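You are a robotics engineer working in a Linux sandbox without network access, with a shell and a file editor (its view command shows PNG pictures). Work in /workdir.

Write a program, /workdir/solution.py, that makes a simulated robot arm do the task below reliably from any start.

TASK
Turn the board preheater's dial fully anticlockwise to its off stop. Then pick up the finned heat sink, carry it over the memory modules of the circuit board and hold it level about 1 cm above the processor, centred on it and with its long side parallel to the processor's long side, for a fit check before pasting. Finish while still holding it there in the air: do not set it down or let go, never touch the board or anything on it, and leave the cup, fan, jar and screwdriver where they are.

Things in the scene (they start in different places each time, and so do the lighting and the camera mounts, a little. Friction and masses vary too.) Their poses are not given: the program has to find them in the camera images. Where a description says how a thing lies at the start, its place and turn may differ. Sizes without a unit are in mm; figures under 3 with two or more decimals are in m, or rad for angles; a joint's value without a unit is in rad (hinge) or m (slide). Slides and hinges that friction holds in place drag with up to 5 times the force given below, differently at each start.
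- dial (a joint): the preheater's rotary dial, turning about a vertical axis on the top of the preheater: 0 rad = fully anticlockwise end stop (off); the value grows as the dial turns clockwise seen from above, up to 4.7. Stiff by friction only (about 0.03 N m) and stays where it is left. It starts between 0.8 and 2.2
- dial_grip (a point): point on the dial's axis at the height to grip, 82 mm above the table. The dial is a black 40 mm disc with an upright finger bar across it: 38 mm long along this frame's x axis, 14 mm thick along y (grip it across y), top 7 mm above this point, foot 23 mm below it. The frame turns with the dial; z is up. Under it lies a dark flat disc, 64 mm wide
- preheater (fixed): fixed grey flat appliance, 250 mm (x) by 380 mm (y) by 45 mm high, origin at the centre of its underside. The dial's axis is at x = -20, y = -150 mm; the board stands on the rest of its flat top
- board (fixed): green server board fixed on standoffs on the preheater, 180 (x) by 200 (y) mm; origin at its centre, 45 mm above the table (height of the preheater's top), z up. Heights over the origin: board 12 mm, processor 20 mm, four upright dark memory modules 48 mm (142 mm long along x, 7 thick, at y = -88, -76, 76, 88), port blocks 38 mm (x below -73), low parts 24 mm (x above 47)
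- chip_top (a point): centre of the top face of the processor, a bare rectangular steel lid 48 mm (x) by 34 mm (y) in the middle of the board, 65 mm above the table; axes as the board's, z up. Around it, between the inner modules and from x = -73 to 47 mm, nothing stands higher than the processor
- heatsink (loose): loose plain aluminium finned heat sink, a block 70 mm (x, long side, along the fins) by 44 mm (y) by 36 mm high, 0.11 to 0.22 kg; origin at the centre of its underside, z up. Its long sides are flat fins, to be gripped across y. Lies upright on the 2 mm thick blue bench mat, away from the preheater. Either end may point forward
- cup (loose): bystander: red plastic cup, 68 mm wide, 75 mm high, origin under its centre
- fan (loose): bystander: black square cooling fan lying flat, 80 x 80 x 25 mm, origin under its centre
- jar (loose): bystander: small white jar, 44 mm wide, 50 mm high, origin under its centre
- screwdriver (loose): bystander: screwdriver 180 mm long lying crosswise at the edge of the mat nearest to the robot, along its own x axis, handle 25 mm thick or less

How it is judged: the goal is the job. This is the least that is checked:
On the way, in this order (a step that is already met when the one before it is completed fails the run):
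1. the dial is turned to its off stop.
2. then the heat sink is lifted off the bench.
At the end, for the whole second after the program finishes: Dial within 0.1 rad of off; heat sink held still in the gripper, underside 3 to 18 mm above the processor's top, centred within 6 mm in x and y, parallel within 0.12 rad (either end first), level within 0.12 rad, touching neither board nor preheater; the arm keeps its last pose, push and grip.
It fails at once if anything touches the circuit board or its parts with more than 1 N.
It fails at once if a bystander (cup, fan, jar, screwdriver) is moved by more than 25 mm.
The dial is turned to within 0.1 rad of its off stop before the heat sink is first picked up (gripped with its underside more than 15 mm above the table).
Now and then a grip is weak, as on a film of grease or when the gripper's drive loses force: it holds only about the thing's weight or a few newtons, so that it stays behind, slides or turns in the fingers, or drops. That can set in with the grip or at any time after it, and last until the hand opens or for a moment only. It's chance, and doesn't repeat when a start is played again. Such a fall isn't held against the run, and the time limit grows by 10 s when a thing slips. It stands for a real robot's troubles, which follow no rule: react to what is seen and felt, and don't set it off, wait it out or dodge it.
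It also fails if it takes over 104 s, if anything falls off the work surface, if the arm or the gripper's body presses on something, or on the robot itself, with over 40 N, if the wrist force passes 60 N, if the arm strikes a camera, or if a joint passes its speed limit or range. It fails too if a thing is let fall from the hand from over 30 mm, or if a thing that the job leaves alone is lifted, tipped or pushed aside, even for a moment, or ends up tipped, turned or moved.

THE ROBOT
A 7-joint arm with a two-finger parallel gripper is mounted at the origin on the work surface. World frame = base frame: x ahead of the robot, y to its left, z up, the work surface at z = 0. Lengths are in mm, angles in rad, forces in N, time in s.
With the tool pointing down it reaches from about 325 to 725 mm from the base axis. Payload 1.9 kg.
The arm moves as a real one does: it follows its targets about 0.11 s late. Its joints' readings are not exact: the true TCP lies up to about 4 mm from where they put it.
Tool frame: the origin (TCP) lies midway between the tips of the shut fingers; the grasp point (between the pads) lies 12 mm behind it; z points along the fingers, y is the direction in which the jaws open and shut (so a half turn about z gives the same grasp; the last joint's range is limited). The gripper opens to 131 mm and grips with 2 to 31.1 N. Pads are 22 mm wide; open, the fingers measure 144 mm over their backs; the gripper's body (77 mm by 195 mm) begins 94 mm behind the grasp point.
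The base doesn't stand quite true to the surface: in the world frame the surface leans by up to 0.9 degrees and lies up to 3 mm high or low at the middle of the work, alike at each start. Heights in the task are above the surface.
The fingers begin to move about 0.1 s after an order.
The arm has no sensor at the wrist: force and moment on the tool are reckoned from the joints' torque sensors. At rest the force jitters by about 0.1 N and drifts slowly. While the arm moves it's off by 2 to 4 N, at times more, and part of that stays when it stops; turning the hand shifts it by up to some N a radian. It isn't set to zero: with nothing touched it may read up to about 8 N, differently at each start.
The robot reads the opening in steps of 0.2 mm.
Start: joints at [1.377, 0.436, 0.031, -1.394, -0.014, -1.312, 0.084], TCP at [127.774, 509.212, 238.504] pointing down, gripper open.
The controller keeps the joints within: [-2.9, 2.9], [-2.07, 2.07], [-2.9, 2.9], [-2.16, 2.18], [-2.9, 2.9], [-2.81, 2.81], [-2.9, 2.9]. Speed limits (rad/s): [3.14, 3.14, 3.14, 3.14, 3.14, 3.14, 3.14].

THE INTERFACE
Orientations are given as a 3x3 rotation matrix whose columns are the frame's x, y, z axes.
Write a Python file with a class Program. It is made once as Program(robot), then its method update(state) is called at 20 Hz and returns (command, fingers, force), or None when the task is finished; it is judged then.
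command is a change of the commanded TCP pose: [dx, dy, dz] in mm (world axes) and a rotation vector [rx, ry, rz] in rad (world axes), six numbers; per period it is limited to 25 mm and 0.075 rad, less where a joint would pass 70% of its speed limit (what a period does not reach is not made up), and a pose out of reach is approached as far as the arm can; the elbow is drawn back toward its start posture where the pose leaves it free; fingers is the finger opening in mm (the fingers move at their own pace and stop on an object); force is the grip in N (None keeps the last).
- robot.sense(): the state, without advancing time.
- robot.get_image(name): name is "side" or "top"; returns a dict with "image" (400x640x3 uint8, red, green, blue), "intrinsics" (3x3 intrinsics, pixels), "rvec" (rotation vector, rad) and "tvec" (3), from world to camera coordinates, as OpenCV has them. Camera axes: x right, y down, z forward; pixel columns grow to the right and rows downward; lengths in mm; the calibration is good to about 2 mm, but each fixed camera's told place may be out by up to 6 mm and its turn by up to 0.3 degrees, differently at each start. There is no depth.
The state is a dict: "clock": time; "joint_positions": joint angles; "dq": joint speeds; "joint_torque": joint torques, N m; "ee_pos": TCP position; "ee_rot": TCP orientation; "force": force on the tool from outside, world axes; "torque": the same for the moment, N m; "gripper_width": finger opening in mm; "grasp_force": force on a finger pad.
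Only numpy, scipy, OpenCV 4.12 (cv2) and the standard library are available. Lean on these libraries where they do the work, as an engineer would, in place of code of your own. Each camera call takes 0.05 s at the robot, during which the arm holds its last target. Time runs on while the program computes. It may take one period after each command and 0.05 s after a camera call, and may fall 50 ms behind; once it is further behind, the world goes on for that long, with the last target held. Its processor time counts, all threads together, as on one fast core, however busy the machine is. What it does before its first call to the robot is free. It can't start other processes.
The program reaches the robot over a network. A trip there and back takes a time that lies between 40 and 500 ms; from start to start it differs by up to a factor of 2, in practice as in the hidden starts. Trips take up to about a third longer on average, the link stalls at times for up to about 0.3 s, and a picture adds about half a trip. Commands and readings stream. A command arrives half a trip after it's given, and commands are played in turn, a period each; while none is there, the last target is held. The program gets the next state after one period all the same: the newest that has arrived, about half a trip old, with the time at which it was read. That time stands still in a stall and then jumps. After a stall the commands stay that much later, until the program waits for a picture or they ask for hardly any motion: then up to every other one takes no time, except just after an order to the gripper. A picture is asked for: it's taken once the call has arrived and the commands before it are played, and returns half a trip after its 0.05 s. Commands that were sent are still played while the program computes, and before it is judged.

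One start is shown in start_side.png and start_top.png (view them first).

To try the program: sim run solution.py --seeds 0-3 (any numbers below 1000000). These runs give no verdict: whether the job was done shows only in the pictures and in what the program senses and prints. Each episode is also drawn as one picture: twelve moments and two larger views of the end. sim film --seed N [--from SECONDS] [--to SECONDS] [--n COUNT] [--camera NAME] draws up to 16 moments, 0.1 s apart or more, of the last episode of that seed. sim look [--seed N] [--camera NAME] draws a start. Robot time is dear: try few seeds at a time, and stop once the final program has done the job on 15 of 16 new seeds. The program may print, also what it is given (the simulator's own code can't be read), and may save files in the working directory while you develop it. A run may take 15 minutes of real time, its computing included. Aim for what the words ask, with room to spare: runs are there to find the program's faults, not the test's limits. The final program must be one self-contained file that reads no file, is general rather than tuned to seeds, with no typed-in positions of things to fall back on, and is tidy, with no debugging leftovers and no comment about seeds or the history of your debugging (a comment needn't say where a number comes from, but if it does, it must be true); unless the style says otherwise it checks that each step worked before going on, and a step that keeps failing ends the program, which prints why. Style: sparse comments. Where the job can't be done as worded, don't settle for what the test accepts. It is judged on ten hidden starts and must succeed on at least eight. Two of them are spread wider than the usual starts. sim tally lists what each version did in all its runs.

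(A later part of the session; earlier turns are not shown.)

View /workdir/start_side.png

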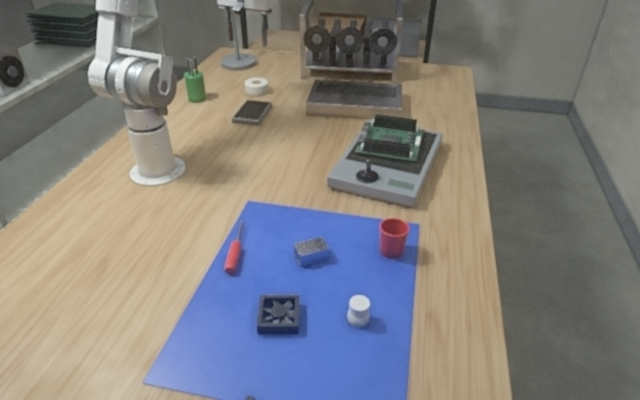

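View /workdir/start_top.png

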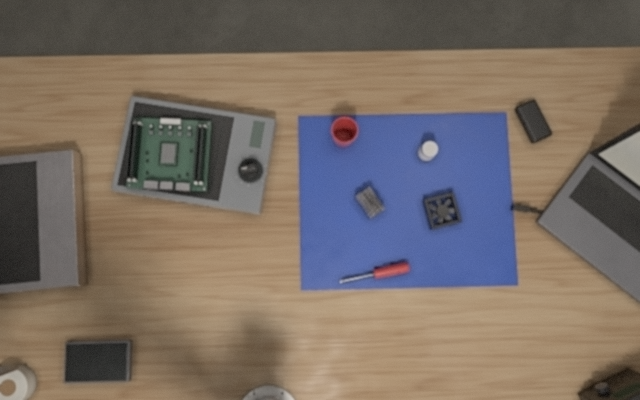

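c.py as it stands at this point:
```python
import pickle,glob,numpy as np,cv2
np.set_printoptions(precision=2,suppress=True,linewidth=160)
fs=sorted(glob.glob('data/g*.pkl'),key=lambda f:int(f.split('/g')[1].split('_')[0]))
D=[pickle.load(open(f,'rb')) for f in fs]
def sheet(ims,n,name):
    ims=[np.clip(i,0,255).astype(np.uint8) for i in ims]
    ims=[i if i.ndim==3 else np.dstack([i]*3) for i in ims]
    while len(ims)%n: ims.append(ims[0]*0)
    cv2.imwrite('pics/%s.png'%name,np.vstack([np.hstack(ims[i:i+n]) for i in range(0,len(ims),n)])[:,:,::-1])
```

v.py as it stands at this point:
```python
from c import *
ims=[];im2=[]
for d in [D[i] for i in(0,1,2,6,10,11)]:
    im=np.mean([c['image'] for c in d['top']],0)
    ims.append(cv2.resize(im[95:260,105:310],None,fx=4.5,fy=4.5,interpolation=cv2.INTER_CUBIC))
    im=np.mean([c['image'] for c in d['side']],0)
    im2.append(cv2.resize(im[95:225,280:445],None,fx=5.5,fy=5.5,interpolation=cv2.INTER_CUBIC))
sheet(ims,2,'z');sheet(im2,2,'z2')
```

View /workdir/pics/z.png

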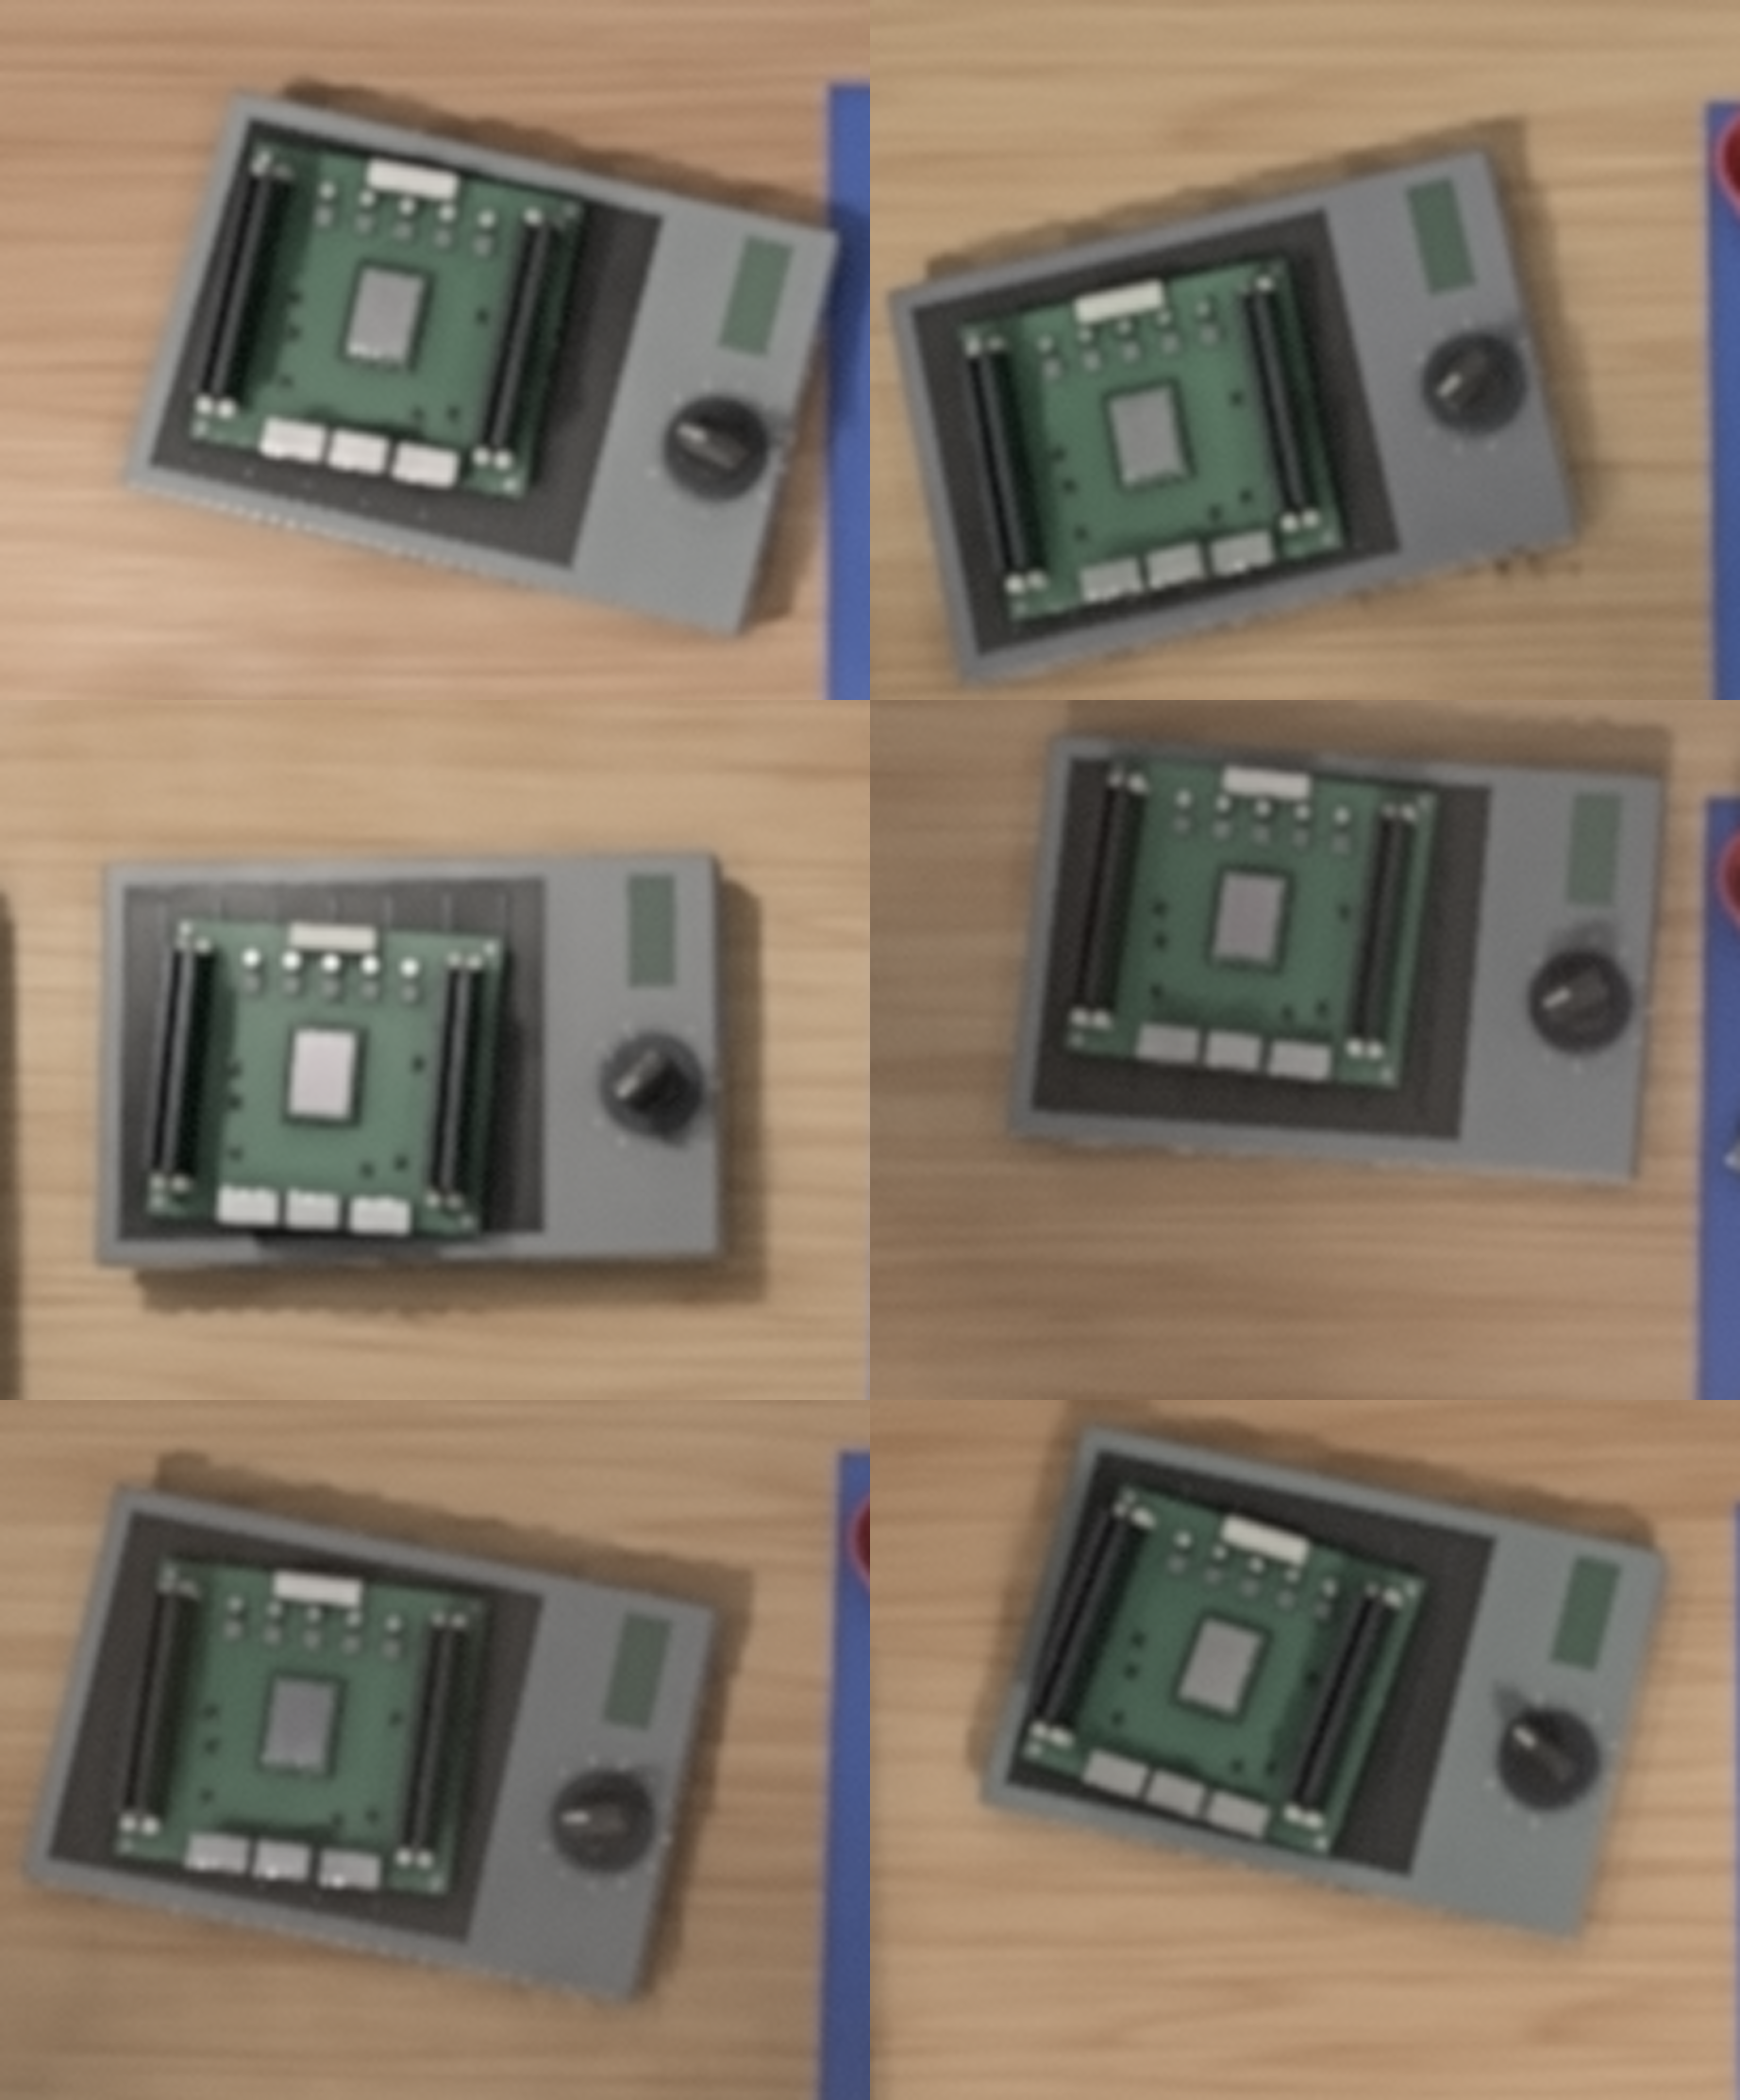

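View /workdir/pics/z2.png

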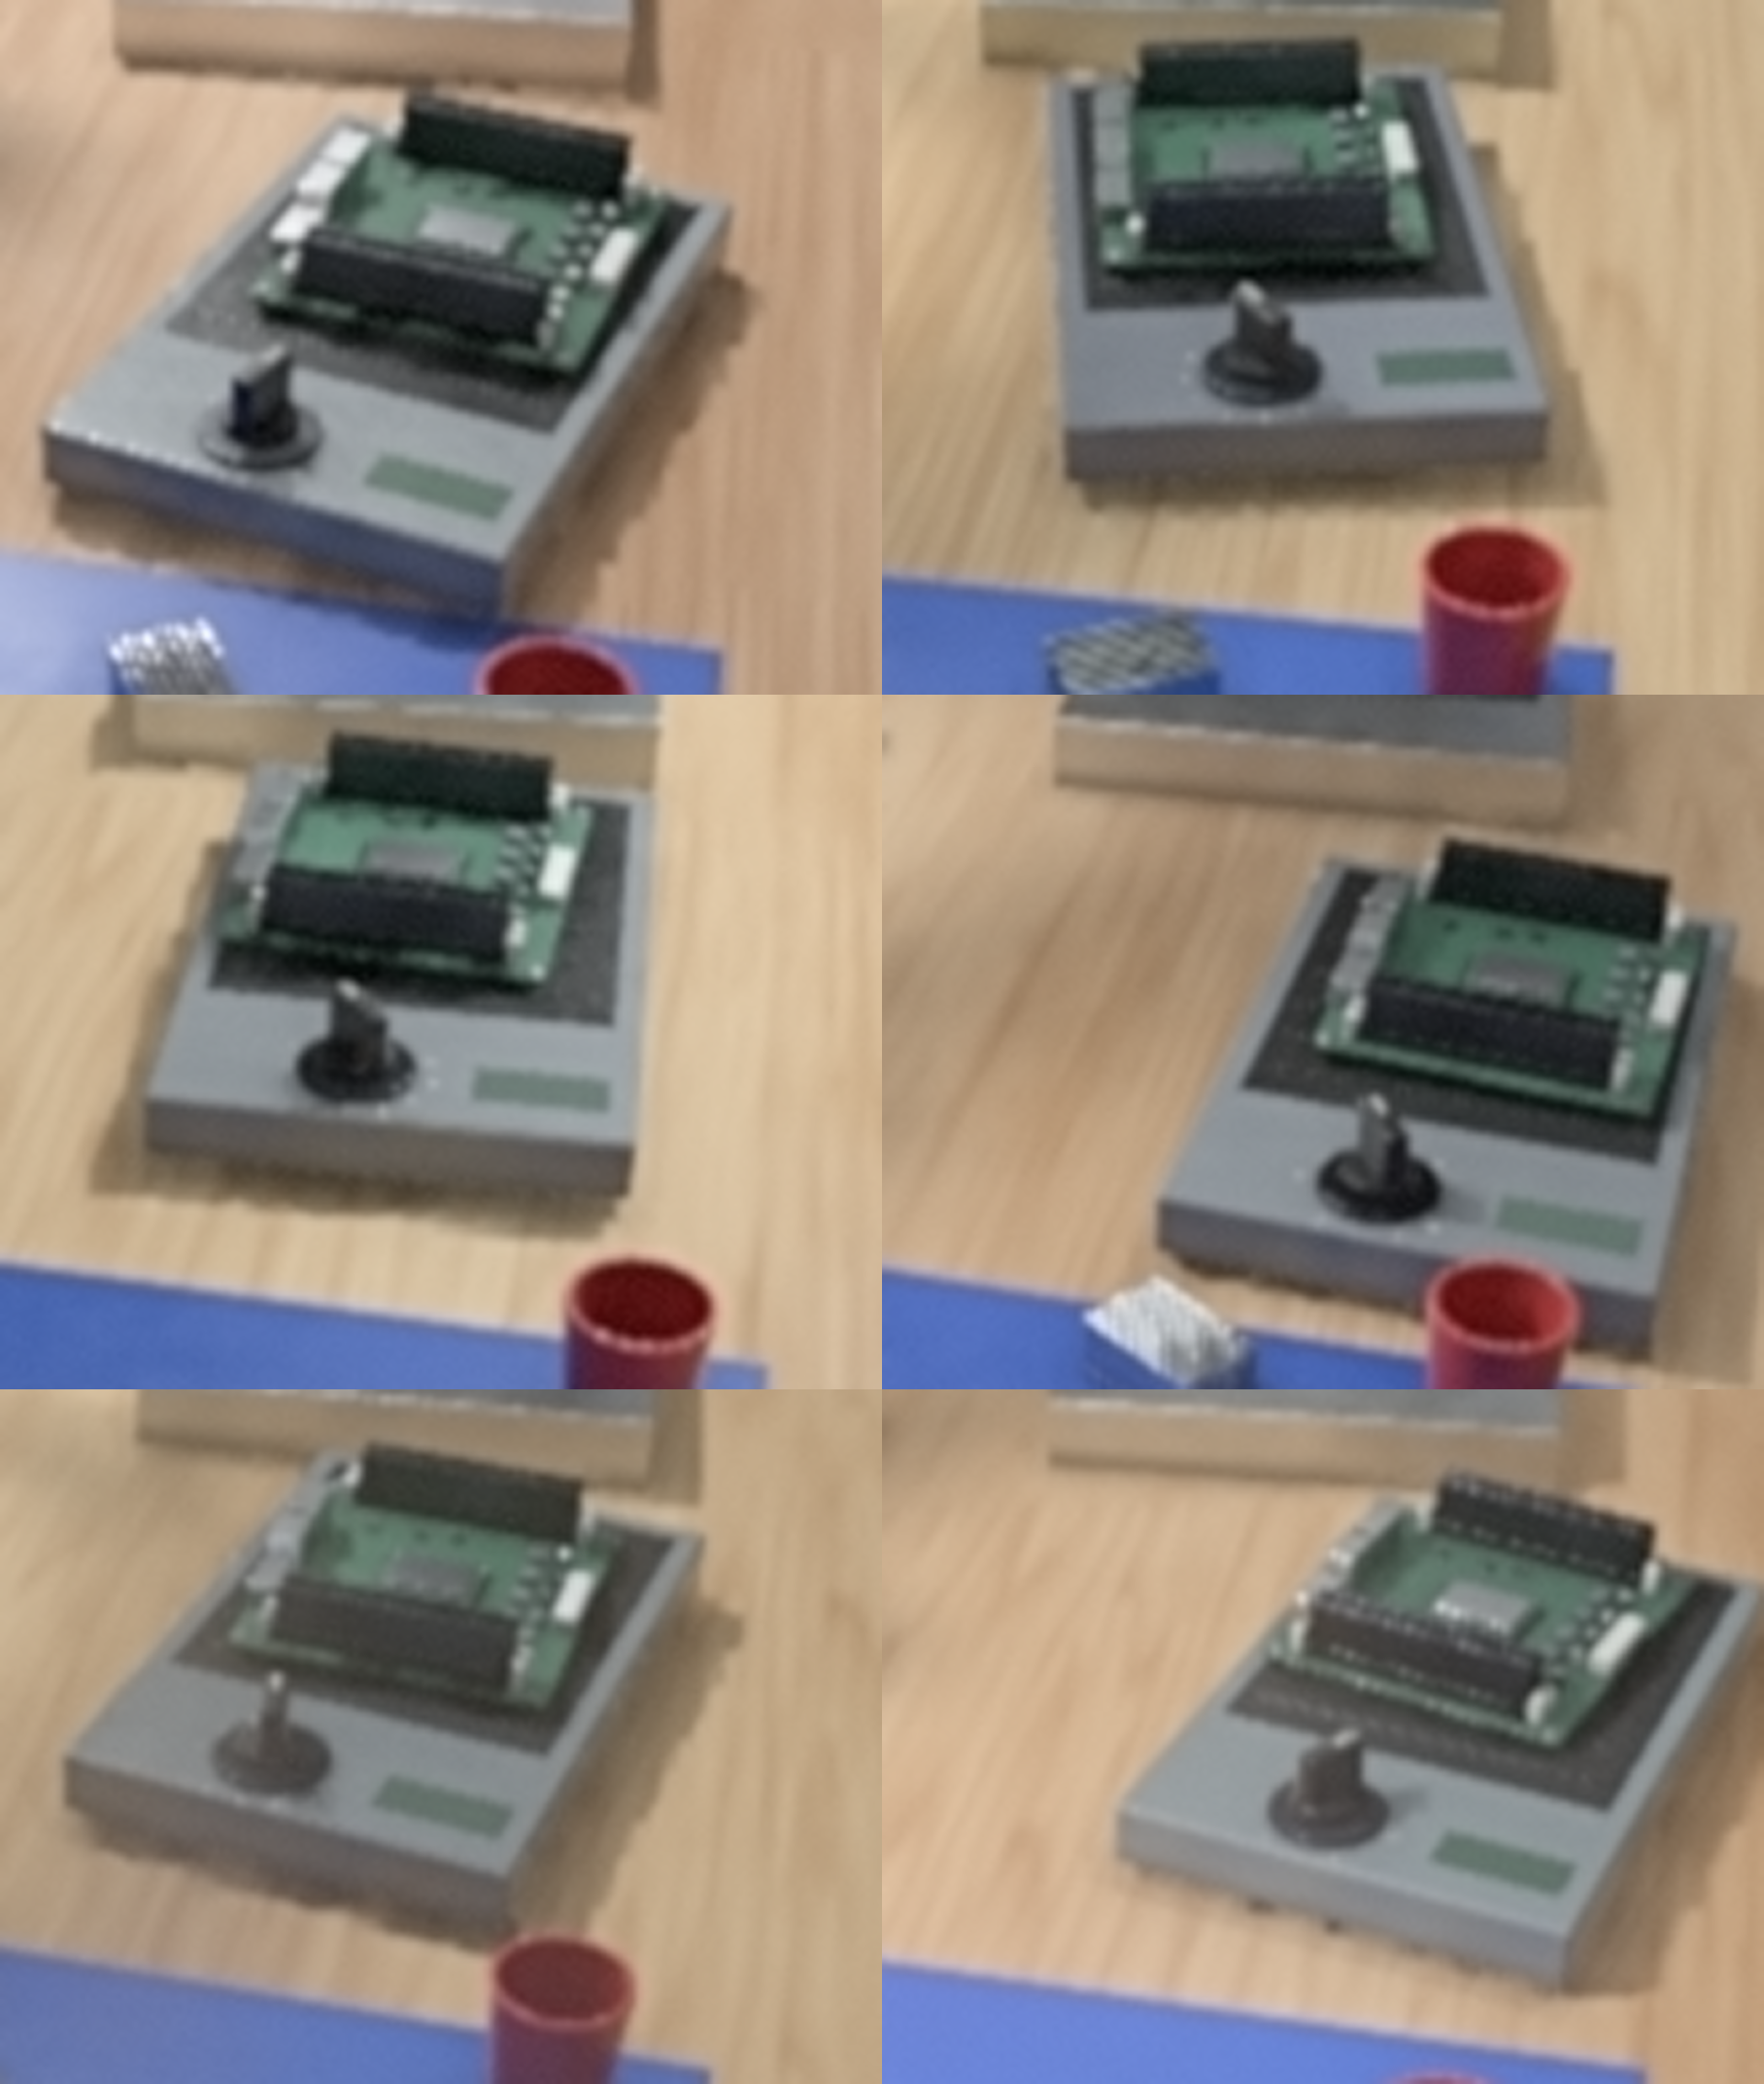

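```bash
cd /workdir; cat > vis.py <<'E'
import cv2
import numpy as np
from scipy import ndimage, optimize
from scipy.spatial.transform import Rotation

# Sizes, and heights above the work surface, in mm.
HEATER_SIZE, HEATER_TOP = (250.0, 380.0), 45.0
DIAL_AXIS, DISC_RADIUS, BAR_TOP, BAR_THICKNESS = np.array([-20.0, -150.0]), 32.0, 89.0, 14.0
BOARD_SIZE, BOARD_TOP, MODULE_TOP = (180.0, 200.0), 57.0, 93.0
CHIP_SIZE, CHIP_TOP = (48.0, 34.0), 65.0
SINK_SIZE, SINK_HEIGHT, MAT_TOP = (70.0, 44.0), 36.0, 2.0
SINK_TOP = MAT_TOP + SINK_HEIGHT


class Failure(Exception):
    """A step that cannot be completed."""


def wrap(angle, period=2 * np.pi):
    return (angle + period / 2) % period - period / 2


def heading(angle):
    return np.array([np.cos(angle), np.sin(angle)])


def turn2(angle):
    return np.column_stack([heading(angle), heading(angle + np.pi / 2)])


class View:
    """The mean of some frames from one camera."""

    def __init__(self, frames):
        self.rgb = np.mean([f["image"] for f in frames], axis=0, dtype=np.float32)
        self.K = np.asarray(frames[0]["intrinsics"], float)
        self.R = cv2.Rodrigues(np.asarray(frames[0]["rvec"], float))[0]
        self.eye = -self.R.T @ np.ravel(frames[0]["tvec"])
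        r, g, b = np.moveaxis(self.rgb, 2, 0)
        self.grey = (r + g + b) / 3
        self.green = (g - np.maximum(r, b)) / (self.grey + 10)
        self.blue = (b - np.maximum(r, g)) / (self.grey + 10)
        self.red = (r - g) / (self.grey + 10)
        self.chroma = np.abs(r - b) / (self.grey + 10)

    def pixels(self, xy, z):
        points = np.concatenate([xy, np.broadcast_to(z, xy.shape[:-1])[..., None]], axis=-1)
        p = (points - self.eye) @ (self.K @ self.R).T
        return p[..., :2] / p[..., 2:]

    def on_plane(self, pixels, z):
        rays = np.column_stack([pixels, np.ones(len(pixels))]) @ np.linalg.inv(self.K @ self.R).T
        return self.eye[:2] + rays[:, :2] * (z - self.eye[2]) / rays[:, 2:]

    def sample(self, channel, xy, z):
        p = self.pixels(xy, z)
        return ndimage.map_coordinates(channel, [p[..., 1], p[..., 0]], order=1, mode="nearest")

    def blobs(self, mask, z, min_pixels):
        """Each blob's contour, and its bounding rectangle at height z as (x, y, long axis), (long, short)."""
        found = []
        for contour in cv2.findContours(mask.astype(np.uint8), cv2.RETR_EXTERNAL, cv2.CHAIN_APPROX_NONE)[0]:
            if cv2.contourArea(contour) >= min_pixels:
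                centre, (a, b), angle = cv2.minAreaRect(self.on_plane(contour[:, 0], z).astype(np.float32))
                pose = np.array([*centre, np.radians(angle if a >= b else angle + 90)])
                found.append((contour, pose, np.array([max(a, b), min(a, b)])))
        return found

    def fill(self, contour):
        return cv2.drawContours(np.zeros(self.grey.shape, np.uint8), [contour], 0, 1, -1) > 0

    def contrast(self, channel, outline, z, pose, reach=2.5):
        """By how much the channel is higher just inside the outline than just outside."""
        points, normals = (a @ turn2(pose[2]).T for a in outline)
        inner, outer = self.sample(channel, pose[:2] + np.array([points - reach * normals, points + reach * normals]), z)
        return np.mean(inner - outer)

    def fit(self, channel, outline, z, pose, reaches=(5.0, 2.5)):
        """Slide and turn an outline onto the edges of a patch that is high in the channel."""
        scale = np.array([1, 1, 1 / np.abs(outline[0]).max()])
        for reach in reaches:
            simplex = np.vstack([np.zeros(3), 0.6 * reach * np.eye(3)])
            best = optimize.minimize(
                lambda d: -self.contrast(channel, outline, z, pose + d * scale, reach), np.zeros(3),
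                method="Nelder-Mead", options={"initial_simplex": simplex, "xatol": 0.03, "fatol": np.inf})
            pose = pose + best.x * scale
        return pose, -best.fun


def rectangle(size):
    points, normals = [], []
    for axis in (0, 1):
        normal, along = np.eye(2)[axis], np.eye(2)[1 - axis]
        steps = np.linspace(-1, 1, int(size[1 - axis] / 1.5)) * (size[1 - axis] / 2 - 3)
        for sign in (-1, 1):
            points.append(sign * normal * size[axis] / 2 + np.outer(steps, along))
            normals.append(np.tile(sign * normal, (len(steps), 1)))
    return np.vstack(points), np.vstack(normals)


def circle(radius):
    normals = heading(np.linspace(0, 2 * np.pi, 90, endpoint=False)).T
    return radius * normals, normals


def morph(mask, operation, size):
    return cv2.morphologyEx(mask.astype(np.uint8), operation, cv2.getStructuringElement(cv2.MORPH_ELLIPSE, (size, size))) > 0


def closest_in_size(blobs, size, tolerance, name):
    errors = [np.abs(blob[2] - sorted(size, reverse=True)).max() for blob in blobs]
    if not errors or min(errors) > tolerance:
        raise Failure(f"the {name} is not to be seen")
    return blobs[int(np.argmin(errors))]


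def find_chip(view):
    """Pose (x, y, long axis) of the processor."""
    blobs = view.blobs(morph(view.green > 0.07, cv2.MORPH_CLOSE, 15), BOARD_TOP, 1000)
    board = closest_in_size(blobs, BOARD_SIZE, 70, "board")[1]
    lid = np.minimum(view.grey, 1.1 * np.median(view.sample(view.grey, board[:2] + circle(8)[0], CHIP_TOP)))
    near = view.fill(np.round(view.pixels(board[:2] + circle(55)[0], CHIP_TOP)).astype(np.int32))
    blobs = view.blobs(morph(near & (view.green < 0.05), cv2.MORPH_OPEN, 5), CHIP_TOP, 80)
    chip = closest_in_size(blobs, CHIP_SIZE, 14, "processor")[1]
    lid = np.minimum(view.grey, 1.1 * np.median(view.sample(view.grey, chip[:2] + circle(8)[0], CHIP_TOP)))
    chip, _ = view.fit(lid, rectangle(CHIP_SIZE), CHIP_TOP, chip, (3.0, 2.0))
    # The long memory modules give the angle better than the small lid does.
    points, normals = rectangle((142.0, 19.0))
    modules = np.vstack([points + [0, 82], points - [0, 82]]), np.vstack([normals, normals])
    rows, _ = view.fit(-np.log(view.grey + 10), modules, MODULE_TOP, chip)
    return chip, rows, board


def find_dial(view, chip):
    """The dial's axis, and the direction of the preheater's x axis."""
    body = morph((view.chroma < 0.17) | (view.green > 0.03) , cv2.MORPH_CLOSE, 3)
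    blobs = [b for b in view.blobs(morph(ndimage.binary_fill_holes(body), cv2.MORPH_OPEN, 15), HEATER_TOP, 5000)
             if np.linalg.norm(b[1][:2] - chip[:2]) < 130]
    heater = closest_in_size(blobs, HEATER_SIZE, 50, "preheater")[1] - [0, 0, np.pi / 2]
    heater, _ = view.fit(-np.minimum(view.chroma, 0.3), rectangle(HEATER_SIZE), HEATER_TOP, heater, (8.0, 3.0))
    if heading(heater[2] + np.pi / 2) @ (chip[:2] - heater[:2]) < 0:
        heater[2] += np.pi
    expected = heater[:2] + turn2(heater[2]) @ DIAL_AXIS
    disc, contrast = view.fit(-view.grey, circle(DISC_RADIUS), HEATER_TOP + 1, np.append(expected, 0))
    return disc[:2], wrap(heater[2]), expected, contrast


def find_pointer(view, axis):
    """Direction of the white mark on the dial's bar."""
    angles = np.radians(np.arange(360))
    spokes = axis + heading(angles).T[:, None] * np.linspace(7, 17, 8)[:, None]
    shine = view.sample(view.grey, spokes, BAR_TOP).mean(axis=1)
    ridge = shine - (np.roll(shine, 25) + np.roll(shine, -25)) / 2
    ridge = ndimage.gaussian_filter1d(ridge, 4, mode="wrap")
    return wrap(angles[np.argmax(ridge)]), ridge.max()


def find_on_mat(view):
    blue = morph(view.blue > 0.25, cv2.MORPH_OPEN, 3)
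    mat = max(view.blobs(blue, MAT_TOP, 5000), key=lambda b: cv2.contourArea(b[0]))
    inside = view.fill(cv2.convexHull(mat[0]))
    level = np.median(view.blue[inside])
    things = morph(morph(inside, cv2.MORPH_ERODE, 3) & (view.blue < level / 2), cv2.MORPH_OPEN, 3)
    blobs = view.blobs(things, SINK_TOP, 30)
    grey = [b for b in blobs if np.median(view.red[view.fill(b[0])]) < 0.3]
    sink = closest_in_size(grey, SINK_SIZE, 12, "heat sink")
    pose, c = view.fit(-view.blue, rectangle(SINK_SIZE), SINK_TOP, sink[1], (3.0, 2.5))
    raw=view.rgb[...,2]-view.rgb[...,0]
    pose2, c2 = view.fit(-raw, rectangle(SINK_SIZE), SINK_TOP, sink[1], (3.0, 2.5))
    return pose, pose2, sink[2], c, mat[1:]
E
cat > v.py <<'E'
from c import *
from vis import *
import time
def crop(v,pose,z,half=50,s=3,outl=None):
    g=(np.arange(2*half*s)+.5)/s-half
    P=np.stack(np.meshgrid(g,-g),-1)@turn2(pose[2]).T+pose[:2]
    p=v.pixels(P,z).astype(np.float32)
    im=np.ascontiguousarray(np.clip(cv2.remap(v.rgb,p[...,0],p[...,1],cv2.INTER_CUBIC)*1.3,0,255).astype(np.uint8))
    if outl is not None:
        for q in outl[::3]: cv2.circle(im,(int((q[0]+half)*s),int((half-q[1])*s)),1,(255,255,0),-1)
    return im
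if __name__=='__main__':
  ims=[]
  for d in D:
    t=time.time()
    v=View(d['top']);chip,rows,board=find_chip(v)
    ax,hy,ex,c=find_dial(v,chip);pa,pc=find_pointer(v,ax)
    s,s2,sz,sc,mat=find_on_mat(v)
    print(chip,rows-chip,'dial',ax,ex-ax,'%.2f c%.0f val %.2f pc %.0f'%(hy,c,wrap(hy+np.pi-pa),pc),s,s2-s,sz,mat[0],mat[1],'%.2f'%(time.time()-t))
    ims+=[crop(v,chip,65,outl=rectangle(CHIP_SIZE)[0]),crop(v,np.r_[ax,pa],89,outl=rectangle((38,14))[0]),crop(v,s,38,outl=rectangle(SINK_SIZE)[0])]
  sheet(ims,6,'z')
E
python3 v.py
```

View /workdir/pics/z.png

```text
Traceback (most recent call last):
  File "/workdir/v.py", line 17, in <module>
    ax,hy,ex,c=find_dial(v,chip);pa,pc=find_pointer(v,ax)
               ~~~~~~~~~^^^^^^^^
  File "/workdir/vis.py", line 139, in find_dial
    heater = closest_in_size(blobs, HEATER_SIZE, 50, "preheater")[1] - [0, 0, np.pi / 2]
             ~~~~~~~~~~~~~~~^^^^^^^^^^^^^^^^^^^^^^^^^^^^^^^^^^^^^
  File "/workdir/vis.py", line 113, in closest_in_size
    raise Failure(f"the {name} is not to be seen")
vis.Failure: the preheater is not to be seen
```

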